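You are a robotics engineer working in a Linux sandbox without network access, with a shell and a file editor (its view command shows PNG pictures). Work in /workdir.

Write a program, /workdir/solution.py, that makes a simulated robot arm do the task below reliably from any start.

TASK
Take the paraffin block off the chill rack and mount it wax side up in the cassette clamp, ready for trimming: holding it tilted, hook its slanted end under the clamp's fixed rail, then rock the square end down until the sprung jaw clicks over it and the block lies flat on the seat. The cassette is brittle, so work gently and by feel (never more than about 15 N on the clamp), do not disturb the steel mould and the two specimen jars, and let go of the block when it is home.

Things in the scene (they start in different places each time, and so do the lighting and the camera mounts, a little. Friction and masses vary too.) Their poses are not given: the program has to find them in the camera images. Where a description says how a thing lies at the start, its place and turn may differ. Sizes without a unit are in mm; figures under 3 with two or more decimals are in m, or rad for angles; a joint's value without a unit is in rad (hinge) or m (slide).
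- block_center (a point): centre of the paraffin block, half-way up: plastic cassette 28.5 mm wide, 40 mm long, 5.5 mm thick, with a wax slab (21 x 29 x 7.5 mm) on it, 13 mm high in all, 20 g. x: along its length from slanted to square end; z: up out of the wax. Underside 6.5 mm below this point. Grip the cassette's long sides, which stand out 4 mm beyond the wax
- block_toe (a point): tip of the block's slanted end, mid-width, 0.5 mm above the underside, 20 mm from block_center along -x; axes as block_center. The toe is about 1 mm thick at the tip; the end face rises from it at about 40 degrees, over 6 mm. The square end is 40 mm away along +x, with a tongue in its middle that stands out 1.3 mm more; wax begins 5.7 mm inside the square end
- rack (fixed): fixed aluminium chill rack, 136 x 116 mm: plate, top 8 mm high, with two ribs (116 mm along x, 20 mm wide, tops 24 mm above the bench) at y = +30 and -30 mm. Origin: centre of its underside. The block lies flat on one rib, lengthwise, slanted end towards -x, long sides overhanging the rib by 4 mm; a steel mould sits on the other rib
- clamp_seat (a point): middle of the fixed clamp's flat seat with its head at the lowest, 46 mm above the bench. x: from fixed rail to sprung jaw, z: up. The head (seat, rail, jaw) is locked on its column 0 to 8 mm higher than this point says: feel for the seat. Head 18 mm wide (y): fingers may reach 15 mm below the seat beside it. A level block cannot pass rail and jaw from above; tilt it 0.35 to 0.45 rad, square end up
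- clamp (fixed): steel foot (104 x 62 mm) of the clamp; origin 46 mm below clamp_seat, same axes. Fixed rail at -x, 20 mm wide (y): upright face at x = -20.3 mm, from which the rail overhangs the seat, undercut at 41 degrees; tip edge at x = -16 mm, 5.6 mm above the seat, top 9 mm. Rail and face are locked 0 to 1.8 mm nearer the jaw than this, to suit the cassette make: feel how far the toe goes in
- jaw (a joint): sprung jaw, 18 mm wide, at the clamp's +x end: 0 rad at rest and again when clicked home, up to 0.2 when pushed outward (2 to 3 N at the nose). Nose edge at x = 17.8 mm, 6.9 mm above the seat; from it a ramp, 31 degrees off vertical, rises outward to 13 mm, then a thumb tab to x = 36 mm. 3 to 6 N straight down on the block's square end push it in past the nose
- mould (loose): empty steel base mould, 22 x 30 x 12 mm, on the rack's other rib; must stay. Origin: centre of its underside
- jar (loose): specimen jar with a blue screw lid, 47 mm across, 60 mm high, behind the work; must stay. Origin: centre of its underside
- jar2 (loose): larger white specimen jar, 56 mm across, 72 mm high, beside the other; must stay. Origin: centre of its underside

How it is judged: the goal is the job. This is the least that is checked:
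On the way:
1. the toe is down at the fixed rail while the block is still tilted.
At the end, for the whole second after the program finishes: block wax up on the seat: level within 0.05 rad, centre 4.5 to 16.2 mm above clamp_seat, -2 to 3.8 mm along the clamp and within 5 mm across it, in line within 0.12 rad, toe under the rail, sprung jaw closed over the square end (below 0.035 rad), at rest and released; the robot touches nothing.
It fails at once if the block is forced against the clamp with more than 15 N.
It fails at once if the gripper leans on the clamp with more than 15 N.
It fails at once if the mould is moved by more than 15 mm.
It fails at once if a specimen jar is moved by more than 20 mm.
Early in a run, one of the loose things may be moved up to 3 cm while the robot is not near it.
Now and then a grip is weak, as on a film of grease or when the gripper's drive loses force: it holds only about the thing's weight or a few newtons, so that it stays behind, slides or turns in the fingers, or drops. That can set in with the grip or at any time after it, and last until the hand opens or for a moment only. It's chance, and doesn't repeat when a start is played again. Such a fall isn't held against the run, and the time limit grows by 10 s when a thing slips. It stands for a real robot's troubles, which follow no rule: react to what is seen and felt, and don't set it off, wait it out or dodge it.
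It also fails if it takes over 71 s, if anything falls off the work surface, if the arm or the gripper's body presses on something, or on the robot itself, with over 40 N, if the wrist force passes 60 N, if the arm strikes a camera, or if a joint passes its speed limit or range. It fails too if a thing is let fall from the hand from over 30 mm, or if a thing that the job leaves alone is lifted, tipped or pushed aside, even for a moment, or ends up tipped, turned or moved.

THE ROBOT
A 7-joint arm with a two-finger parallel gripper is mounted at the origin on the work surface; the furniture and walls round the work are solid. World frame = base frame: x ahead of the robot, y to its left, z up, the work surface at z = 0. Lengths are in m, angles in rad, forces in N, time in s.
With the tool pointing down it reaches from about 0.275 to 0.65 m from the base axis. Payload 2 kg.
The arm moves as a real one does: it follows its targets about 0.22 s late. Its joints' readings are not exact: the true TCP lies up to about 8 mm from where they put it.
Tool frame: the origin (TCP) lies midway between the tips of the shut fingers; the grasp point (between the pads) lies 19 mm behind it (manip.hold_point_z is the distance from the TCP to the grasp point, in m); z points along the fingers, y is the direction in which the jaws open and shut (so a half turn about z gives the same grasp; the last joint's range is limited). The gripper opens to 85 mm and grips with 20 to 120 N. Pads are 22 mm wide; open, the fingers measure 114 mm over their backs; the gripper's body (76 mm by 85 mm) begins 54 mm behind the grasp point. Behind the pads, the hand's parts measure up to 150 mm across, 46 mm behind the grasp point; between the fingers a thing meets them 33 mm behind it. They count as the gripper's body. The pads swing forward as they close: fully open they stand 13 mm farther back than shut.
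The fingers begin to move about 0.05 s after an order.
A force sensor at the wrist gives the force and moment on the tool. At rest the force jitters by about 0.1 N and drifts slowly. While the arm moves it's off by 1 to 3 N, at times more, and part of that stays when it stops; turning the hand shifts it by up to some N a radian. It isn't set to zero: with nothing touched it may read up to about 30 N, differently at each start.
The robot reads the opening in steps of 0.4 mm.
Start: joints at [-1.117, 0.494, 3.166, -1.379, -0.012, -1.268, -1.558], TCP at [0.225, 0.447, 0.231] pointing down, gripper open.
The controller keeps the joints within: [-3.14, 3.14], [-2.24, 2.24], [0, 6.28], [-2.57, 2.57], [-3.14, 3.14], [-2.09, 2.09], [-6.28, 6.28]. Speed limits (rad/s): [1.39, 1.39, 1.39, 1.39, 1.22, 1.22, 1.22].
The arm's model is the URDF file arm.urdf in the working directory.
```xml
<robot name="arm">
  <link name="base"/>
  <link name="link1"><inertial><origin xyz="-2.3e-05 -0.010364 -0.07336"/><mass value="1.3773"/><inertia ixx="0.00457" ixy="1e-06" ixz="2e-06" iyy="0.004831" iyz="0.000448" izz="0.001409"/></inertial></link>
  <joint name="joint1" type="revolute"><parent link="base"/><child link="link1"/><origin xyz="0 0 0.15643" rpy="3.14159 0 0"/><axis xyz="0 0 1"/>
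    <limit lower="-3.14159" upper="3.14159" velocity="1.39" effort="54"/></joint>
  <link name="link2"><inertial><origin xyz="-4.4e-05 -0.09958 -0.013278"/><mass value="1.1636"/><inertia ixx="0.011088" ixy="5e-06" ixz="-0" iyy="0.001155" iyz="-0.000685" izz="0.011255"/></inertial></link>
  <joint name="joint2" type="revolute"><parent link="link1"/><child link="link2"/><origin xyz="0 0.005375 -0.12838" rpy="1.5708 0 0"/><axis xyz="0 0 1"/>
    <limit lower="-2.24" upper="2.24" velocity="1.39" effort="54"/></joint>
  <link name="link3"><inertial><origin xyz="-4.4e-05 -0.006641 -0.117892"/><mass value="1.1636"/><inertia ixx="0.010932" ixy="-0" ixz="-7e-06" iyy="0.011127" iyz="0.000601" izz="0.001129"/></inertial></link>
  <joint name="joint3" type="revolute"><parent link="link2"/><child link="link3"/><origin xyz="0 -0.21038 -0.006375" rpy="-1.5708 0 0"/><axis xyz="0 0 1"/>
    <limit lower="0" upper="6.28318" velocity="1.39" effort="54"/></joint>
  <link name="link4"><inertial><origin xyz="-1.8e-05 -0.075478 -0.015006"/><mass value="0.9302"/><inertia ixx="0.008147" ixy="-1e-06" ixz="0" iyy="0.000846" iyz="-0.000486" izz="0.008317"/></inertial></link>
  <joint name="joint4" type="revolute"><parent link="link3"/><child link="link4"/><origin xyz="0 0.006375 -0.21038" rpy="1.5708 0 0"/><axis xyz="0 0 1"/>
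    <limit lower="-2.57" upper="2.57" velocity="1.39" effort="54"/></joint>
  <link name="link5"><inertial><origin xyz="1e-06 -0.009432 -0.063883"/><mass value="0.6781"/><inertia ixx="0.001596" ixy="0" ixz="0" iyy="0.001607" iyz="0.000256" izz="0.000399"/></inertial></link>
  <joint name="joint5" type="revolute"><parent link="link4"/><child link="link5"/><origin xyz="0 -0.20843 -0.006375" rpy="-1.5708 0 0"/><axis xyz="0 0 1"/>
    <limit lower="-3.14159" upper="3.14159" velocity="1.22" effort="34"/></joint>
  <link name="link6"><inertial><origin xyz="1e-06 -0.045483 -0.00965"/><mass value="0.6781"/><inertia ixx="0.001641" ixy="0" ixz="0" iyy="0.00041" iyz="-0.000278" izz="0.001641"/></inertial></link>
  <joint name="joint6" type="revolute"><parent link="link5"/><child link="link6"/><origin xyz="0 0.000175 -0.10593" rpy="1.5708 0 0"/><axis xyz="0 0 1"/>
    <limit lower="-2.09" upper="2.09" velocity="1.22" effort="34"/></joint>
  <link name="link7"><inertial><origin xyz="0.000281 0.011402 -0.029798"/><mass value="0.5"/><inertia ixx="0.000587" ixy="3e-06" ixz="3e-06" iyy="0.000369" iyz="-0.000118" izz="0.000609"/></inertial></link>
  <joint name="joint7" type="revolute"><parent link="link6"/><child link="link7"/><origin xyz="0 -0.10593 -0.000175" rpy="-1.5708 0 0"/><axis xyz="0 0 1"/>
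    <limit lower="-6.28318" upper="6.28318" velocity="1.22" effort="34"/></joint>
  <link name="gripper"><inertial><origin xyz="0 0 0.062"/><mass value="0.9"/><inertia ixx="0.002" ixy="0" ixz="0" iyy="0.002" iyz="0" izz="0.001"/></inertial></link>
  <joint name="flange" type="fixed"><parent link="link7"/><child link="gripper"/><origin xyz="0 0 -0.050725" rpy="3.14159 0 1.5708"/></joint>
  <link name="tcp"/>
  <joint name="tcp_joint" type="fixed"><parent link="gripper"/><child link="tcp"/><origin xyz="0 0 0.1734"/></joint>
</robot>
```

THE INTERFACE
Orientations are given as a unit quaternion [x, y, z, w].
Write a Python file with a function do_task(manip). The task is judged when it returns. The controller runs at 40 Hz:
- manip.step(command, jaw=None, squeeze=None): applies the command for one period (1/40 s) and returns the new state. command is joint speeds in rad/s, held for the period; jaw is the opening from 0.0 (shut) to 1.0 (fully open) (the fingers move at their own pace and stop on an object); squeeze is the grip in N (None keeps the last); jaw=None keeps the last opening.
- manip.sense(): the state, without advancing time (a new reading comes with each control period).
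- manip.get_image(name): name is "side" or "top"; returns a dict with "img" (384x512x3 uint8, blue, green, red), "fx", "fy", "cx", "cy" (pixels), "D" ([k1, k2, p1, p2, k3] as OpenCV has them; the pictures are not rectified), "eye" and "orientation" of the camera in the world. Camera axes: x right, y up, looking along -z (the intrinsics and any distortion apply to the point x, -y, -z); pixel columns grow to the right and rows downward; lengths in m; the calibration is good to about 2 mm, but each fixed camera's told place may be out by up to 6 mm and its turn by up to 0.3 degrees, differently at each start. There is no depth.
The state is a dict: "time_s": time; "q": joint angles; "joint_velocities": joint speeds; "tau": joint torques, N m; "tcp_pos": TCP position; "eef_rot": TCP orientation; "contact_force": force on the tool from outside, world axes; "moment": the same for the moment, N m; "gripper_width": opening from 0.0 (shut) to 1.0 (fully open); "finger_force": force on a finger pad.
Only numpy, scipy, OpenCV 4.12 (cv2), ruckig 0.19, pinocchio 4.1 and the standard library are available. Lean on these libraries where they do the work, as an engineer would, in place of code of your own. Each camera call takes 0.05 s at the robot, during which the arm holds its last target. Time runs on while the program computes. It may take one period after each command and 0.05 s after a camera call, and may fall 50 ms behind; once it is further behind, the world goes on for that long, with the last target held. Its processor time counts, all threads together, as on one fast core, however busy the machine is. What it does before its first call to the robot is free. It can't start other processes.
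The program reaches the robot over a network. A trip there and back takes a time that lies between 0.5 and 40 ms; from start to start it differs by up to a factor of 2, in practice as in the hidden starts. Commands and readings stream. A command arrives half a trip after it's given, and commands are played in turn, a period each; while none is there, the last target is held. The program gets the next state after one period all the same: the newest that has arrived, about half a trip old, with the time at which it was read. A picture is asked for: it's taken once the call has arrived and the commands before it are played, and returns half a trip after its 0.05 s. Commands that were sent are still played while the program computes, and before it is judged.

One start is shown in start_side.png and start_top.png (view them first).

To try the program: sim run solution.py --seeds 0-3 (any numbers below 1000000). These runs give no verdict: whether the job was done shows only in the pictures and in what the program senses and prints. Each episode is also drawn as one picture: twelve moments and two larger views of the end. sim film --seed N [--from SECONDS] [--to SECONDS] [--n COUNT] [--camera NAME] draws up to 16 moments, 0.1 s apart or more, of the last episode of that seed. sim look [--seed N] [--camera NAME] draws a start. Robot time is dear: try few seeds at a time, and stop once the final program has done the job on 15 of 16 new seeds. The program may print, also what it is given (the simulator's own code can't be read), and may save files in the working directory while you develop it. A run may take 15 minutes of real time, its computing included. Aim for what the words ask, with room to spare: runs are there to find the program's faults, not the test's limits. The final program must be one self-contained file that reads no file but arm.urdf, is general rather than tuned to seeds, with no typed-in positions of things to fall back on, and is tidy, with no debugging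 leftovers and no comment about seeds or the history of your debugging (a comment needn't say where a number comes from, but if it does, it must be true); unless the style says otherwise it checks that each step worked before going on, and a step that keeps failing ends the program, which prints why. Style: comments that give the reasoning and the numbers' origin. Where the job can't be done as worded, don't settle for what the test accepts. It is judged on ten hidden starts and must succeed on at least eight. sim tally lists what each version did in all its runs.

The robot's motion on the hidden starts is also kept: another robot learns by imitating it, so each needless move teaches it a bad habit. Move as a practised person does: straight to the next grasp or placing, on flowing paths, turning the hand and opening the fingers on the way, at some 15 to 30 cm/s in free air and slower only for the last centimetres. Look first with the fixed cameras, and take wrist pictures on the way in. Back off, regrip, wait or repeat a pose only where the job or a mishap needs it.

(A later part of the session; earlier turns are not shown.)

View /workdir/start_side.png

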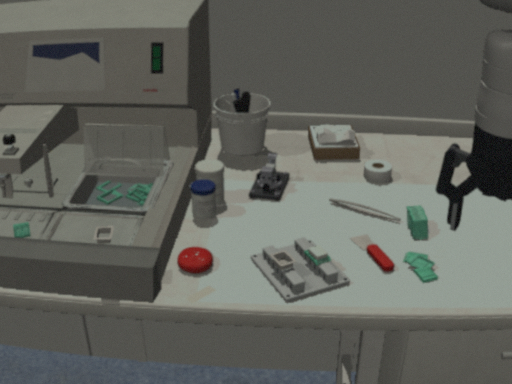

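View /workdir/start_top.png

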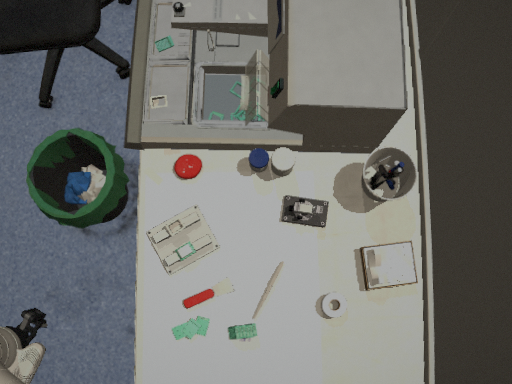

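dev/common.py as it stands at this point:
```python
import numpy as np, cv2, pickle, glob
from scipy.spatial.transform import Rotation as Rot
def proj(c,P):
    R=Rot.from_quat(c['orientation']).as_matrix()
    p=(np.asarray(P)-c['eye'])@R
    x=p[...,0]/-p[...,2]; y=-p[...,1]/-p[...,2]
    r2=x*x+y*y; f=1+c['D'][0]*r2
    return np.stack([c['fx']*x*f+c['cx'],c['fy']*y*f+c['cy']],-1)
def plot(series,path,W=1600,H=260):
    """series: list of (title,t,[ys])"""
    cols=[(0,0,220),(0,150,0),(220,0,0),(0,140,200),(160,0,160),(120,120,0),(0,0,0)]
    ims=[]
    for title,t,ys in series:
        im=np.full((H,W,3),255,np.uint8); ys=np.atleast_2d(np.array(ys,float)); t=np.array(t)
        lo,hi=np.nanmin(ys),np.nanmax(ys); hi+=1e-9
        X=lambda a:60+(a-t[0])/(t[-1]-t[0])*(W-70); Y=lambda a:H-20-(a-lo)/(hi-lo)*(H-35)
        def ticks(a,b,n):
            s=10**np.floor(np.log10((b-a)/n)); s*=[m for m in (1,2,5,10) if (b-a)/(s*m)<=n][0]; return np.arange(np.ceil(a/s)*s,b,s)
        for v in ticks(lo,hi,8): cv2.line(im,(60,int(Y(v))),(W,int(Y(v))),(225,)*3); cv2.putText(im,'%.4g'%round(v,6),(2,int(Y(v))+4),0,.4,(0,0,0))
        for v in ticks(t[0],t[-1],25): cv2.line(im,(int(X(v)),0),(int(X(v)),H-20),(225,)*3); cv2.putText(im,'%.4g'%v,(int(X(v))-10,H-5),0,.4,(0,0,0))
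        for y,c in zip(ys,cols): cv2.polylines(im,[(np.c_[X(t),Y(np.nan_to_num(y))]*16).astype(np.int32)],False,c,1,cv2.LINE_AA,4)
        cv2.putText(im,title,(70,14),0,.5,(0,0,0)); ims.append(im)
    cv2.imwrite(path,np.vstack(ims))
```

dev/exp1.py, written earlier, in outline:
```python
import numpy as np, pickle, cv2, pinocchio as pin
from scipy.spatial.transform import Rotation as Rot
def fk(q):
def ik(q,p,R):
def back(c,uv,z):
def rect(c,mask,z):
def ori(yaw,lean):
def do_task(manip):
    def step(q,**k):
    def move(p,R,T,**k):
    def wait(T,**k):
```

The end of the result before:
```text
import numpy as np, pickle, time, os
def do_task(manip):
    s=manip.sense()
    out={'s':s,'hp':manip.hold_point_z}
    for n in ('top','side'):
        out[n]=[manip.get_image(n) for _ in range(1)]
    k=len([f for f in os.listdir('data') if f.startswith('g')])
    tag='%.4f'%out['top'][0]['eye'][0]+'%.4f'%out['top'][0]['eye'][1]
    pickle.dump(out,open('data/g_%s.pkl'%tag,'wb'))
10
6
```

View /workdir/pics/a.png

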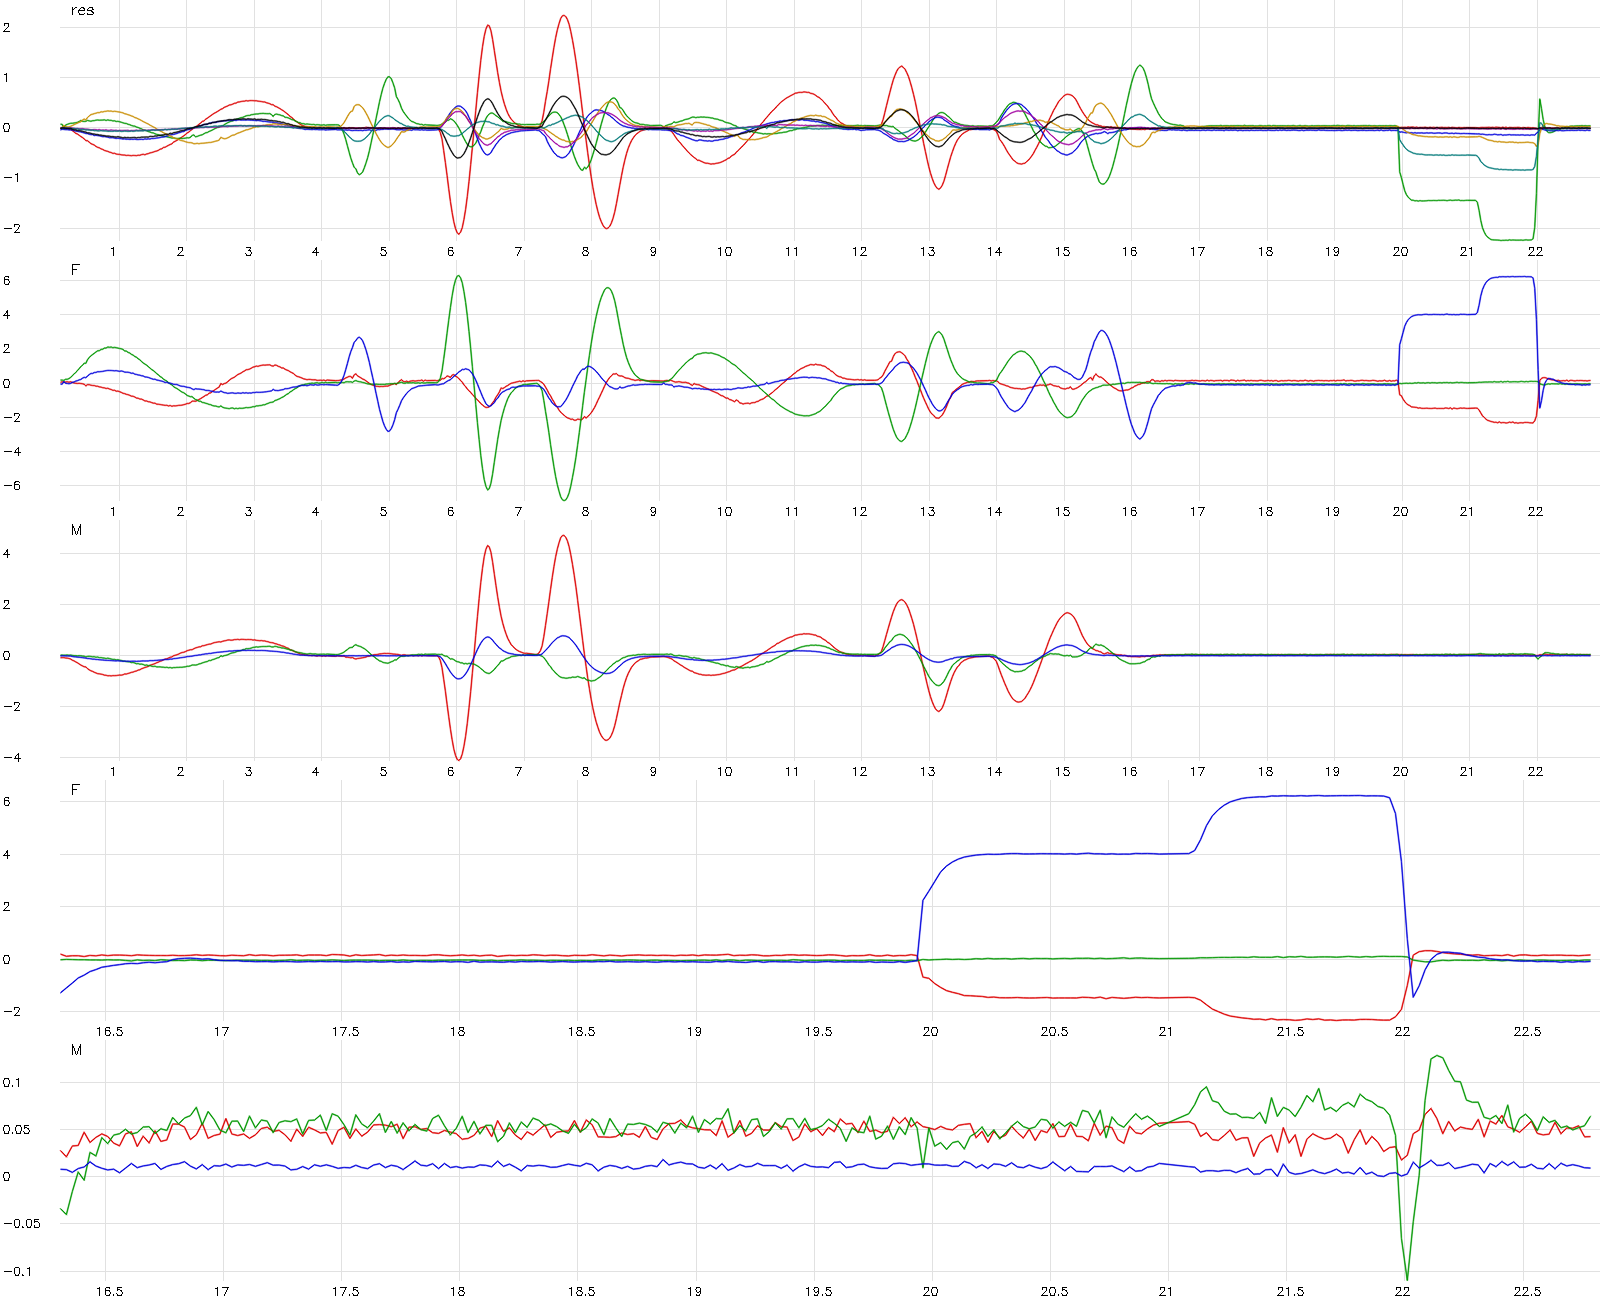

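```bash
cd /workdir; cat > dev/d3.py <<'E'
import sys; sys.path.insert(0,'dev')
from common import *
from exp1 import *
for f in ['data/e1_0.3105.pkl','data/e1_0.3107.pkl']:
    d=pickle.load(open(f,'rb')); L=d['log']
    g=lambda k:np.array([l[k] for l in L]); t=g('time_s'); q=g('q'); v=g('joint_velocities'); tau=g('tau')
    a=np.diff(v,axis=0)/np.diff(t)[:,None]; tm=(tau[1:]+tau[:-1])/2; qm=(q[1:]+q[:-1])/2; vm=(v[1:]+v[:-1])/2; t=t[1:]
    r=np.array([pin.rnea(M,D,qm[i],vm[i],a[i])-tm[i] for i in range(len(t))])
    m=t<19.5; arm=[]
    for j in range(7):
        c=np.linalg.lstsq(np.c_[a[m,j],vm[m,j],np.tanh(vm[m,j]/.002),np.ones(m.sum())],-r[m,j],rcond=None)[0]; print(j,c.round(4)); arm.append(c[0])
    r+=a*arm
    W=np.array([np.linalg.lstsq(pin.computeFrameJacobian(M,D,qm[i],F,pin.LOCAL_WORLD_ALIGNED).T,r[i],rcond=None)[0] for i in range(len(t))])
from scipy.ndimage import uniform_filter1d as uf
W=uf(W,3,axis=0)
plot([('res',t[m],uf(r,3,axis=0)[m].T),('F',t[m],W[m,:3].T),('M',t[m],W[m,3:].T)],'pics/a.png')
E
python3 dev/d3.py
cat > dev/v3.py <<'E'
import sys; sys.path.insert(0,'dev')
from common import *
from exp1 import back,rect
T=[];S=[];G=[]
for f in sorted(glob.glob('data/g_*')):
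    d=pickle.load(open(f,'rb')); c=d['top'][0]; im=c['img'].astype(float); roi=np.zeros(im.shape[:2],bool); roi[185:285,265:362]=1
    k,ky=rect(c,cv2.morphologyEx(((im.max(2)<.55*np.median(im[roi]))&roi).astype(np.uint8),cv2.MORPH_CLOSE,np.ones((3,3))),.008)
    for n,O,w,s in (('top',T,30,4),('side',S,40,3)):
        u,v=np.round(proj(d[n][0],k+[0,0,.015])).astype(int)
        O.append(cv2.resize(d[n][0]['img'][v-w:v+w,u-w:u+w],None,fx=s*1.5,fy=s*1.5,interpolation=cv2.INTER_CUBIC))
cv2.imwrite('pics/b.png',np.vstack([np.hstack(O[i*5:i*5+5]) for i in range(2) for O in (T,S)]))
E
python3 dev/v3.py
```

View /workdir/pics/a.png

View /workdir/pics/b.png

```text
0 [ 6.102e-01  6.740e-02 -2.100e-03 -3.000e-04]
1 [ 0.5988  0.0727  0.0007 -0.0566]
2 [ 0.5972  0.0312 -0.0011  0.0351]
3 [ 0.597   0.0459 -0.0014 -0.023 ]
4 [ 0.2975  0.029  -0.0027 -0.0044]
5 [ 0.2926  0.016  -0.0004  0.0003]
6 [ 2.916e-01  1.530e-02 -3.000e-04 -1.000e-04]
0 [ 6.135e-01  7.240e-02 -4.100e-03 -1.000e-04]
1 [ 0.5758  0.0665  0.0031 -0.0583]
2 [0.5986 0.0111 0.0032 0.0347]
3 [ 0.5842 -0.0006  0.0012 -0.0234]
4 [ 0.2965  0.0236 -0.0033 -0.0031]
5 [ 0.2903  0.0169 -0.0008  0.0017]
6 [ 2.917e-01  1.860e-02 -1.100e-03 -1.000e-04]
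```

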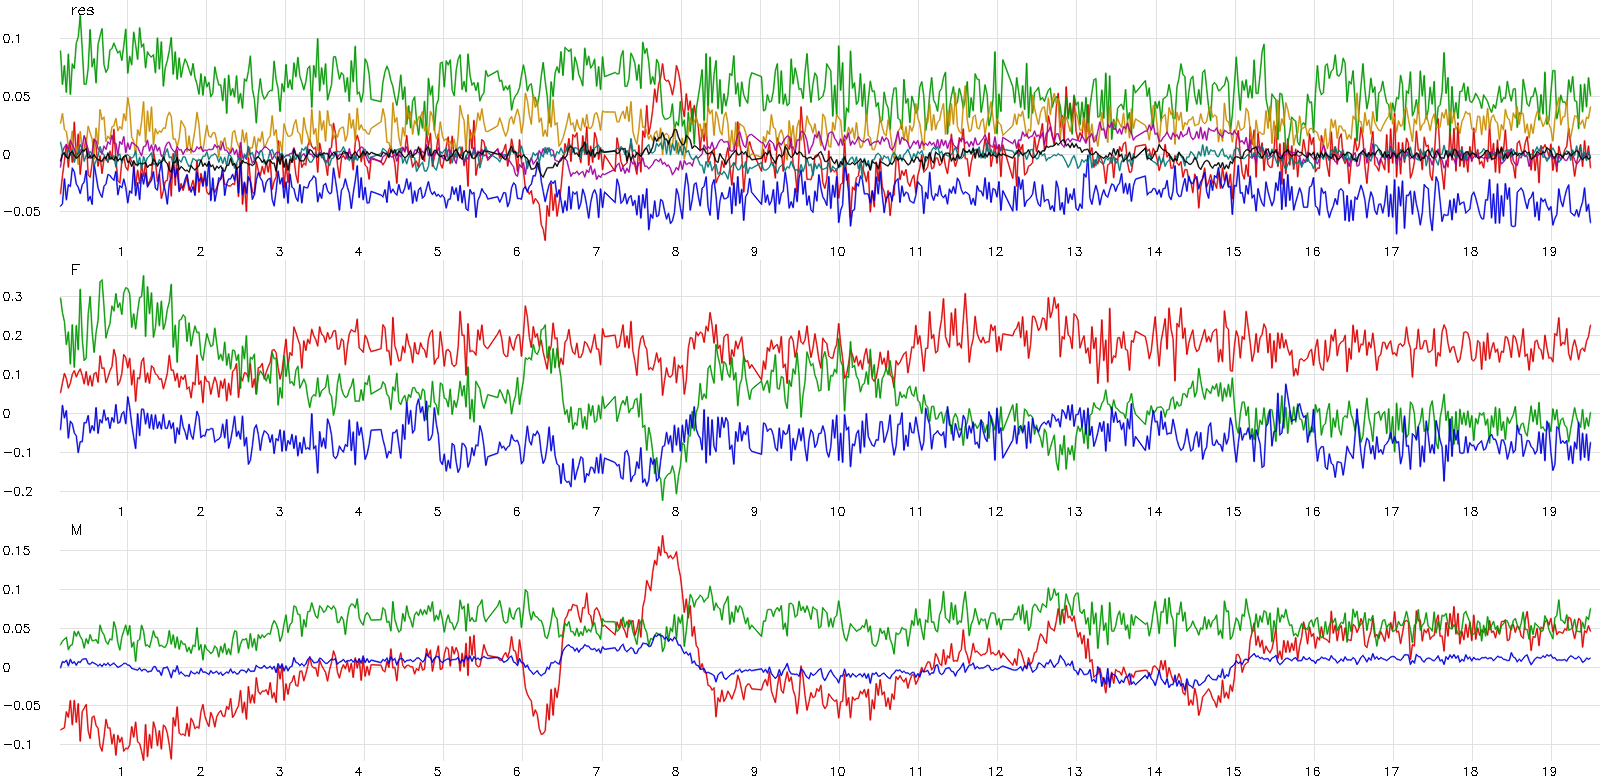

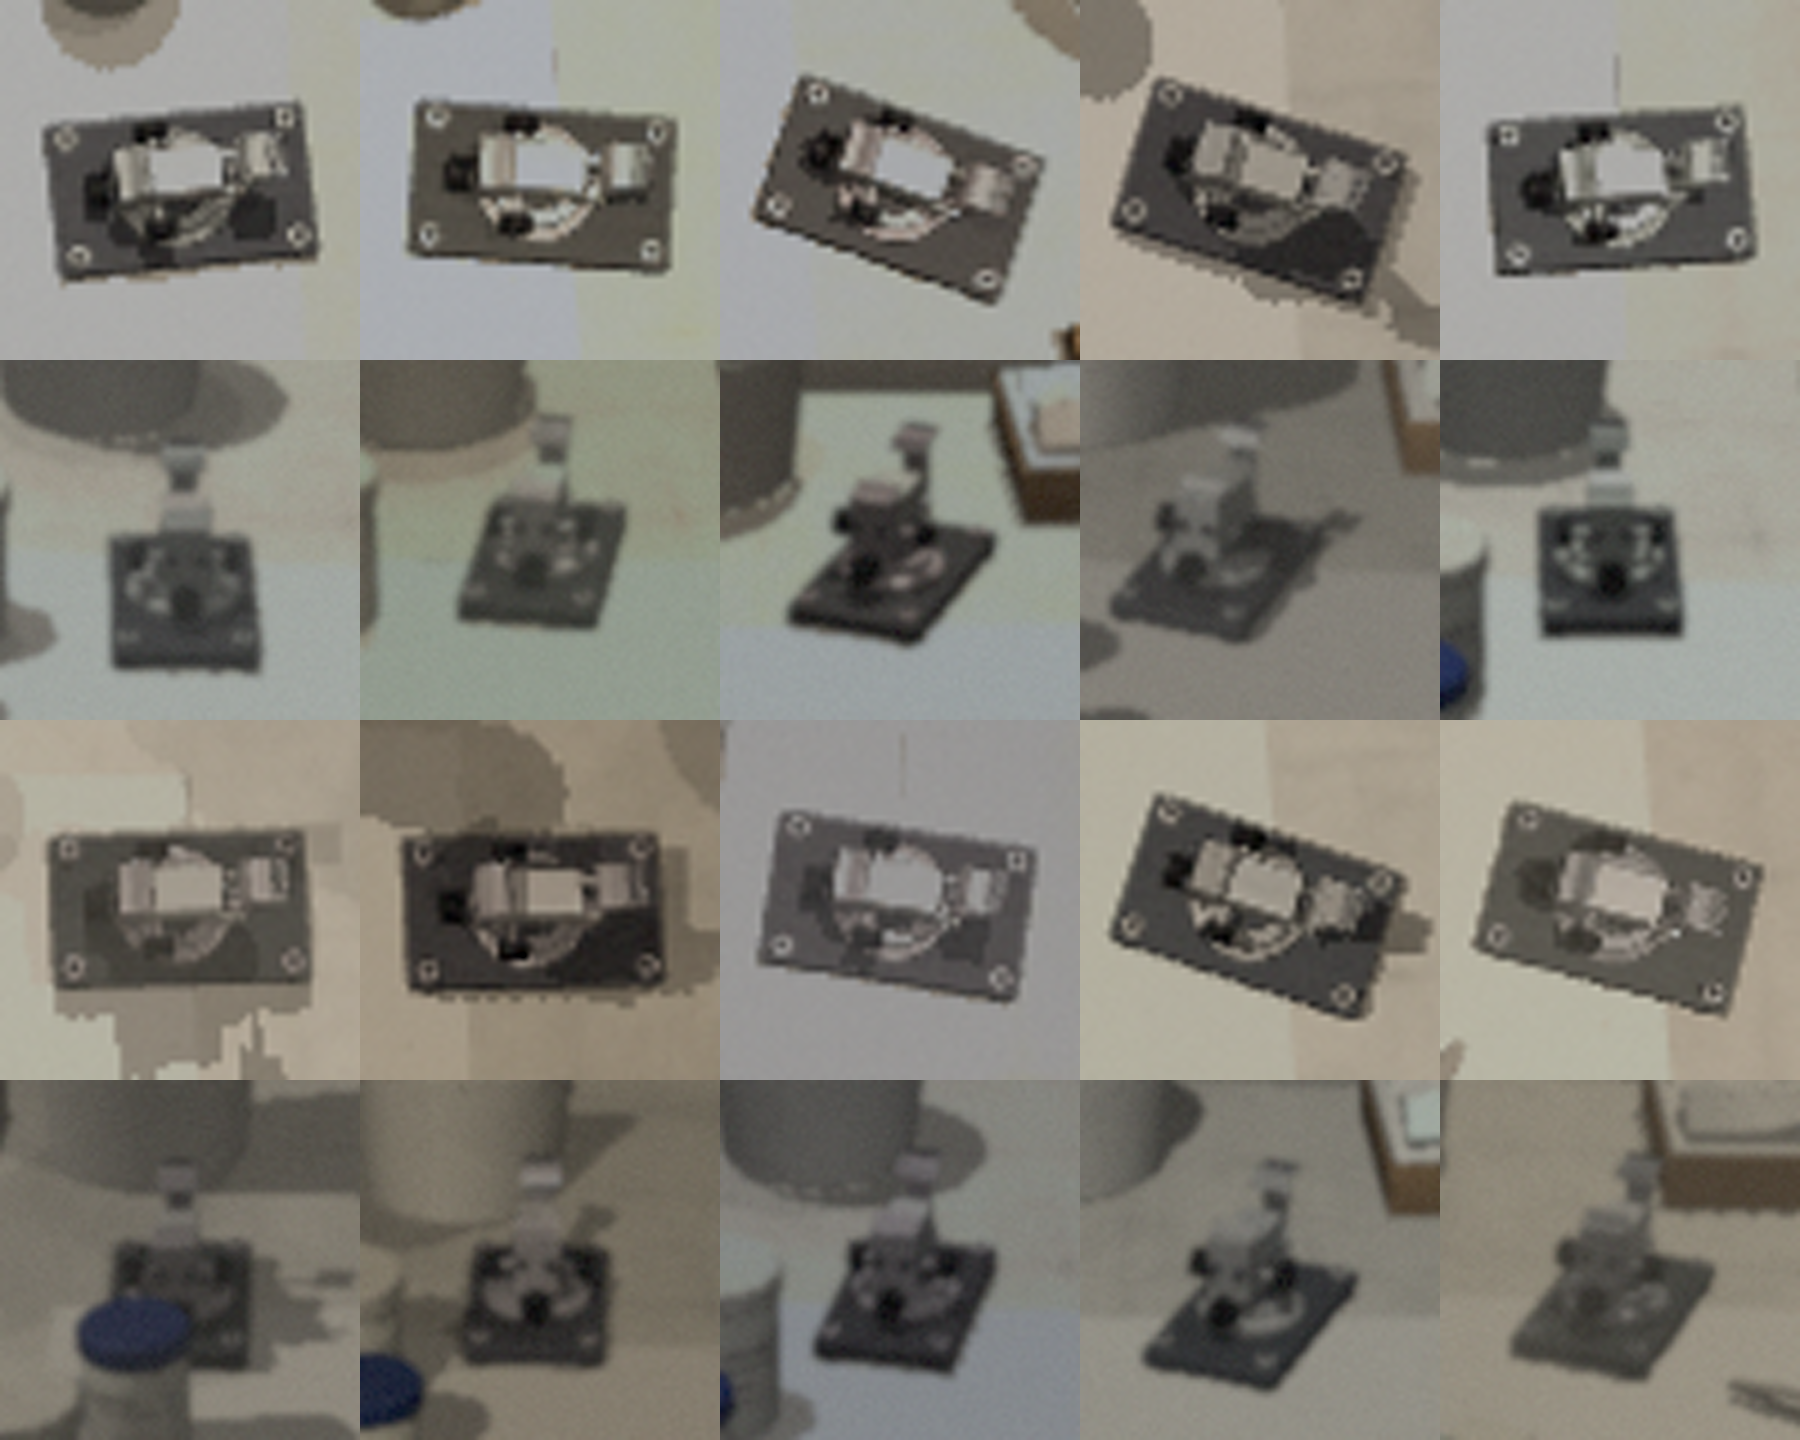

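```bash
cd /workdir; cat > dev/vis.py <<'E'
import cv2
import numpy as np
from scipy.spatial.transform import Rotation

MM = 1e-3
REACH = (0.275, 0.65)
RIB_TOP = 24 * MM


def turn(yaw, tilt=0.0):
    """Axes turned by yaw about the vertical, then tilted so that +x rises."""
    c, s, ct, st = np.cos(yaw), np.sin(yaw), np.cos(tilt), np.sin(tilt)
    return np.array([[c * ct, -s, -c * st], [s * ct, c, -s * st], [st, 0.0, ct]])


def box(x, y, z):
    return np.array([[a, b, c] for a in x for b in y for c in z]) * MM


def wrap(a):
    return (a + np.pi) % (2 * np.pi) - np.pi


class Picture:
    def __init__(self, name, shot):
        self.name = name
        self.eye = np.asarray(shot["eye"])
        self.axes = Rotation.from_quat(shot["orientation"]).as_matrix() * [1, -1, -1]
        self.K = np.array([[shot["fx"], 0, shot["cx"]], [0, shot["fy"], shot["cy"]], [0, 0, 1]])
        self.D = np.asarray(shot["D"], float)
        bgr = shot["img"].astype(np.float32)
        self.grey = cv2.cvtColor(bgr, cv2.COLOR_BGR2GRAY)
        coarse = bgr[::6, ::6].reshape(-1, 3)
        lit = coarse[coarse[:, 1] > np.percentile(coarse[:, 1], 65)]
        white = np.median(lit, axis=0)
        self.white = white.mean()
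        self.green = cv2.transform(bgr, (np.array([-0.3, 1, -0.7]) / white)[None])

    def project(self, points):
        local = (np.reshape(points, (-1, 3)) - self.eye) @ self.axes
        return cv2.projectPoints(local, np.zeros(3), np.zeros(3), self.K, self.D)[0][:, 0]

    def on_plane(self, pixels, z):
        flat = cv2.undistortPoints(np.reshape(pixels, (-1, 1, 2)).astype(float), self.K, self.D)[:, 0]
        rays = np.c_[flat, np.ones(len(flat))] @ self.axes.T
        return self.eye + rays * ((z - self.eye[2]) / rays[:, 2:])

    def slope(self, point):
        uv = self.project(point + np.vstack([np.zeros(3), np.eye(3) * MM]))
        return (uv[1:] - uv[0]).T / MM


def sample(image, uv):
    uv = uv.astype(np.float32)
    return cv2.remap(image, uv[..., 0], uv[..., 1], cv2.INTER_LINEAR, borderMode=cv2.BORDER_REPLICATE)


def hull(uv):
    """Corner indices, outward edge normals and edge offsets of the convex hull of some pixels."""
    index = cv2.convexHull(uv.astype(np.float32), returnPoints=False)[:, 0]
    edge = np.roll(uv[index], -1, axis=0) - uv[index]
    normal = edge[:, ::-1] * [1, -1] / (np.hypot(*edge.T)[:, None] + 1e-9)
    return index, normal, np.sum(normal * uv[index], axis=1)


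def outline(pic, parts, screens=()):
    """Points (world) and outward normals (picture) along the outline of a set of convex parts."""
    hulls, points, normals = [], [], []
    for k, part in enumerate([*parts, *screens]):
        uv = pic.project(part)
        index, normal, offset = hull(uv)
        hulls.append((normal, offset))
        if k < len(parts):
            after = np.roll(index, -1)
            ends = np.cumsum(np.hypot(*(uv[after] - uv[index]).T))
            along = np.interp(np.arange(0.5, ends[-1]), np.r_[0, ends], np.arange(len(index) + 1))
            i = along.astype(int)
            share = (along - i)[:, None]
            points.append(part[index[i]] * (1 - share) + part[after[i]] * share)
            normals.append(normal[i])
    points, normals = np.vstack(points), np.vstack(normals)
    uv = pic.project(points)
    free = np.all((uv > 4) & (uv < np.array(pic.grey.shape[::-1]) - 5), axis=1)
    for normal, offset in hulls:
        for out in (0.3, 2.5):
            free &= ((uv + out * normals) @ normal.T - offset).max(axis=1) > 0
    return points[free], normals[free]


def best_shift(pic, uv, normals, reach):
    """Whole-pixel shift that puts the most outline points on an edge from dark to light."""
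    steps = np.arange(-reach, reach + 1)
    shifts = np.stack(np.meshgrid(steps, steps), -1).reshape(-1, 1, 2)
    uv, normals = uv[::2], normals[::2]
    inner, outer = (sample(pic.grey, uv + shifts + s * normals) + 5 for s in (-1.3, 1.3))
    return shifts[np.argmax(np.clip(np.log(outer / inner), -0.2, 0.7).sum(axis=1)), 0]


def edge_offsets(pic, uv, normals, darkest):
    """How far outside each outline point the dark-to-light edge lies (px), and its weight."""
    steps = np.arange(-3.5, 3.6, 0.5)
    profile = sample(pic.grey, uv[:, None] + steps[:, None] * normals[:, None])
    rise = profile[:, 3:] - profile[:, :-3]
    k = np.clip(np.argmax(rise, axis=1), 1, rise.shape[1] - 2)
    rows = np.arange(len(uv))
    a, b, c = (rise[rows, k + i] for i in (-1, 0, 1))
    offsets = steps[k] + 0.75 + 0.25 * (a - c) / np.minimum(a - 2 * b + c, -1e-3)
    inner = profile[rows, k - 1]
    weights = np.clip(b / (0.2 * pic.white), 0, 1) * (b >= np.maximum(a, c)) * (inner < darkest * pic.white)
    return offsets, weights


def fit_outline(pic, points, normals, reach, darkest, pivot=None):
    """Shift (px), and turn about a vertical through pivot, that lay an outline on a dark thing."""
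    uv = pic.project(points)
    moves = [np.broadcast_to(e, uv.shape) for e in np.eye(2)]
    if pivot is not None:
        moves.append((pic.project(points + 0.01 * np.cross([0, 0, 1], points - pivot)) - uv) / 0.01)
    moves = np.stack(moves, -1)
    A = np.einsum("ni,nij->nj", normals, moves)
    x = np.zeros(A.shape[1])
    x[:2] = best_shift(pic, uv, normals, reach)
    for scale in (1.5, 1.0, 0.7, 0.5, 0.5):
        offsets, weights = edge_offsets(pic, uv + moves @ x, normals, darkest)
        weights = weights / (1 + (offsets / scale) ** 2) ** 2
        info = A.T @ (weights[:, None] * A) + 1e-3 * np.eye(len(x))
        x += np.linalg.solve(info, A.T @ (weights * offsets))
    global DBG
    DBG = (uv + moves @ x, normals, offsets, weights, points)
    return x, np.mean((np.abs(offsets) < 0.8) & (weights > 0.1)), np.linalg.inv(info)[:2, :2]


FOOT = box((-52, 52), (-31, 31), (0, 10))
HEAD = box((-30, 38), (-12, 12), (20, 62))


def rectangles(pic, mask, z, size, slack):
    """Centre and direction of the mask's blobs within reach that have the given size at height z."""
    for contour in cv2.findContours(mask.astype(np.uint8), cv2.RETR_LIST, cv2.CHAIN_APPROX_SIMPLE)[0]:
        if cv2.contourArea(contour) < 60:
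            continue
        corners = pic.on_plane(cv2.convexHull(contour), z)[:, :2] / MM
        centre, sides, angle = cv2.minAreaRect(corners.astype(np.float32))
        if REACH[0] < np.hypot(*centre) * MM < REACH[1] and np.abs(np.sort(sides)[::-1] - size).max() < slack:
            yield np.array([*centre, 0]) * MM, np.radians(angle) + (np.pi / 2 if sides[1] > sides[0] else 0)


def fit_foot(pic, place, yaw, reach):
    R = turn(yaw)
    points, normals = outline(pic, [FOOT @ R.T + place], [HEAD @ R.T + place] if pic.name == "side" else [])
    x, support, cov = fit_outline(pic, points, normals, reach, 0.8, pivot=place)
    return pic.project(place)[0] + x[:2], yaw + x[2], support


def find_clamp(top):
    best = (0.0, None, None)
    for level in (0.5, 0.6, 0.7, 0.8):
        for place, yaw in rectangles(top, top.grey < level * top.white, 0.005, (104, 62), 10):
            pixel, yaw, support = fit_foot(top, place, yaw, 2)
            if support > best[0]:
                best = (support, top.on_plane(pixel, 0.0)[0], yaw)
    return best


# block, about its centre
def _cassette():
    side = [(-20, -6.5), (-20, -5.5), (-14.6, -1), (20, -1), (20, -6.5)]
    return np.array([[x, y, z] for x, z in side for y in (-14.25, 14.25)]) * MM
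CASSETTE = _cassette()
WAX = box((-14.7, 14.3), (-10.5, 10.5), (-1, 6.5))
FACES = ([4, 5, 6, 7], [2, 3, 4, 5])
BLUR = {"top": 0.6, "side": 0.9}


def cover(uv, grid):
    _, normal, offset = hull(uv)
    return np.clip(0.5 - (normal @ grid - offset[:, None]).max(axis=0), 0, 1)


def fit_block(pic, pose, x, steps, screens=(), rounds=6):
    """Fit the block's green rim. pose(x) gives centre and axes; steps are the sizes of one-pixel changes of x."""
    u, v = np.round(pic.project(pose(x)[0])[0]).astype(int)
    half = 14 if pic.name == "top" else 19
    seen = cv2.getRectSubPix(pic.green, (2 * half + 1,) * 2, (float(u), float(v))).ravel()
    grid = np.mgrid[v - half:v + half + 1, u - half:u + half + 1][::-1].reshape(2, -1).astype(float)
    clear = np.ones(len(seen))
    for screen in screens:
        clear *= 1 - cover(pic.project(screen), grid)

    def misfit(x):
        centre, R = pose(x)
        uv = pic.project(np.vstack([CASSETTE, WAX]) @ R.T + centre)
        shown = clear * (1 - cover(uv[10:], grid))
        whole, rim = cover(uv[:10], grid), cover(uv[FACES[0]], grid)
        slant = cover(uv[FACES[1]], grid)
        layers = np.stack([rim, slant, np.clip(whole - rim - slant, 0, 1)], -1) * shown[:, None]
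        layers = cv2.GaussianBlur(layers.reshape(2 * half + 1, -1, 3), (5, 5), BLUR[pic.name]).reshape(-1, 3)
        A = np.c_[layers.sum(axis=1), layers, np.ones(len(seen))]
        gain = np.linalg.solve(A.T @ A + np.diag([1e-3, 8, 8, 8, 0]), A.T @ seen)
        global DBG2
        DBG2 = (seen, A @ gain, gain)
        return seen - A @ gain

    x, steps = np.array(x, float), np.array(steps)
    r = misfit(x)
    for _ in range(rounds):
        J = np.stack([(misfit(x + 0.2 * s) - r) / 0.2 for s in np.diag(steps)], -1)
        H = J.T @ J
        move = np.clip(-np.linalg.solve(H + 1e-3 * np.trace(H) * np.eye(len(x)) + 1e-12 * np.eye(len(x)), J.T @ r), -1.5, 1.5)
        x = x + move * steps
        r = misfit(x)
        if np.abs(move).max() < 0.05:
            break
    return x, 1 - r.var() / seen.var()
E
cat > dev/t1.py <<'E'
import sys,time; sys.path.insert(0,'dev')
from common import *
import vis; from vis import *
rows=[];tiles=[]
def show(pic,uv0,w=40,S=4):
    u,v=np.round(uv0).astype(int); c=cv2.resize(cv2.getRectSubPix(pic.grey,(2*w+1,2*w+1),(float(u),float(v))).astype(np.uint8),None,fx=S,fy=S,interpolation=cv2.INTER_CUBIC); c=cv2.cvtColor(c,cv2.COLOR_GRAY2BGR)
    uv,n,o,wt,_=vis.DBG
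    for p,k in zip(uv,wt): cv2.circle(c,tuple(np.round((p-[u-w,v-w]+.5)*S-.5).astype(int)),1,(0,255,0) if k>.1 else (0,0,255),-1)
    return c
res={'top':[],'side':[]}; fits=[]
for f in sorted(glob.glob('data/g_*')):
    d=pickle.load(open(f,'rb')); t0=time.perf_counter(); top=Picture('top',d['top'][0]); side=Picture('side',d['side'][0]); t1=time.perf_counter()
    sup,pl,yaw=find_clamp(top); t2=time.perf_counter()
    if pl is None: print(f,'none'); continue
    if np.sin(yaw)>0: yaw-=np.pi
    for pic,reach in ((top,2),(side,10)):
        px,y2,s2=fit_foot(pic,pl,yaw,reach); tiles.append(show(pic,px))
        uv,n,o,w,P=vis.DBG; loc=(P-pl)@turn(yaw)/MM
        for l,oo,ww in zip(loc,o,w):
            if ww>.05: res[pic.name].append((('x+' if l[0]>51.9 else 'x-' if l[0]<-51.9 else 'y'),'top' if l[2]>5 else 'bot',oo))
    fits.append((f,pl,yaw))
    print(f[7:-4],'%.2f'%sup,(pl*1e3).round(1),'%.3f side %.2f dyaw %.3f'%(yaw,s2,y2-yaw),(px-side.project(pl)[0]).round(1),'ms %.1f %.1f'%((t1-t0)*1e3,(t2-t1)*1e3))
for n in res:
    for k in sorted({r[:2] for r in res[n]}): o=[r[2] for r in res[n] if r[:2]==k]; print(n,k,len(o),np.median(o).round(2))
cv2.imwrite('pics/a.png',np.vstack([np.hstack(tiles[i*6:i*6+6]) for i in range(5)]))
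pickle.dump(fits,open('data/foot.pkl','wb'))
E
OMP_NUM_THREADS=1 python3 dev/t1.py
```

View /workdir/pics/a.png

```text
0.28470.0172 0.99 [549.2 -82.2   0. ] -1.464 side 0.85 dyaw 0.006 [0.9 4.8] ms 6.8 35.4
0.28600.0285 1.00 [ 532.7 -123.6    0. ] -1.674 side 0.82 dyaw 0.015 [ 1.1 -4.2] ms 4.6 31.3
0.28710.0220 1.00 [ 499.7 -169.4    0. ] -1.937 side 0.72 dyaw 0.041 [-1.2 -0.4] ms 3.9 35.0
0.28800.0205 0.89 [ 512.8 -119.2    0. ] -1.869 side 0.67 dyaw -0.012 [-8.2 -1.9] ms 3.1 35.2
0.29170.0143 0.99 [ 538.4 -126.7    0. ] -1.483 side 0.84 dyaw 0.003 [-2.1 -1.7] ms 3.1 28.0
0.29250.0336 1.00 [ 566.4 -125.8    0. ] -1.519 side 0.72 dyaw -0.010 [-0.8  0.9] ms 3.3 30.4
0.29400.0227 0.97 [ 552.3 -161.8    0. ] -1.527 side 0.70 dyaw 0.007 [-0.8  0.7] ms 3.2 28.2
0.29490.0033 0.99 [ 544.8 -128.1    0. ] -1.704 side 0.85 dyaw 0.008 [1.4 0.4] ms 4.0 34.6
0.29680.0161 0.87 [ 508.1 -120.9    0. ] -1.928 side 0.73 dyaw 0.035 [-1.3  3.5] ms 4.0 24.8
0.29970.0183 1.00 [ 462.1 -115.5    0. ] -1.862 side 0.93 dyaw 0.024 [-0.9  2.1] ms 2.9 28.3
0.30920.0222 0.99 [482.4 -80.7   0. ] -1.903 side 0.79 dyaw 0.025 [-3.3 -5.3] ms 2.8 30.5
0.30970.0112 0.97 [ 470.6 -144.8    0. ] -1.809 side 0.71 dyaw 0.041 [5.7 0.2] ms 2.8 31.2
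0.31050.0236 1.00 [ 516.6 -123.8    0. ] -1.645 side 0.75 dyaw 0.015 [-1.  -3.2] ms 5.1 63.3
0.31070.0343 1.00 [ 513.5 -113.1    0. ] -1.390 side 0.75 dyaw -0.012 [1.9 3.5] ms 4.0 52.4
0.31090.0080 1.00 [527.4 -74.4   0. ] -1.424 side 0.84 dyaw -0.001 [ 3.7 -1.9] ms 3.7 45.5
0.31180.0325 1.00 [ 554.5 -146.8    0. ] -1.466 side 0.93 dyaw -0.003 [ 0.1 -0.4] ms 3.7 57.2
0.31200.0157 0.99 [ 549.3 -143.1    0. ] -1.230 side 0.84 dyaw -0.023 [ 0.4 -2. ] ms 5.1 55.1
0.31270.0218 1.00 [ 492.7 -108.9    0. ] -1.575 side 0.86 dyaw 0.003 [-4.5  0.8] ms 4.0 55.1
0.31310.0145 0.98 [524.7 -65.1   0. ] -1.302 side 0.86 dyaw -0.010 [-0.   0.1] ms 3.6 47.1
0.31720.0287 0.74 [ 528.1 -159.5    0. ] -1.349 side 0.58 dyaw -0.020 [-3.9  0.4] ms 4.9 47.4
top ('x+', 'bot') 13 -0.25
top ('x+', 'top') 494 0.1
top ('x-', 'bot') 475 0.08
top ('x-', 'top') 34 0.01
top ('y', 'bot') 863 -0.02
top ('y', 'top') 837 -0.03
side ('x+', 'bot') 38 -0.18
side ('x+', 'top') 137 -0.53
side ('x-', 'bot') 658 -0.1
side ('x-', 'top') 41 -0.09
side ('y', 'bot') 454 -0.24
side ('y', 'top') 447 -0.26
```

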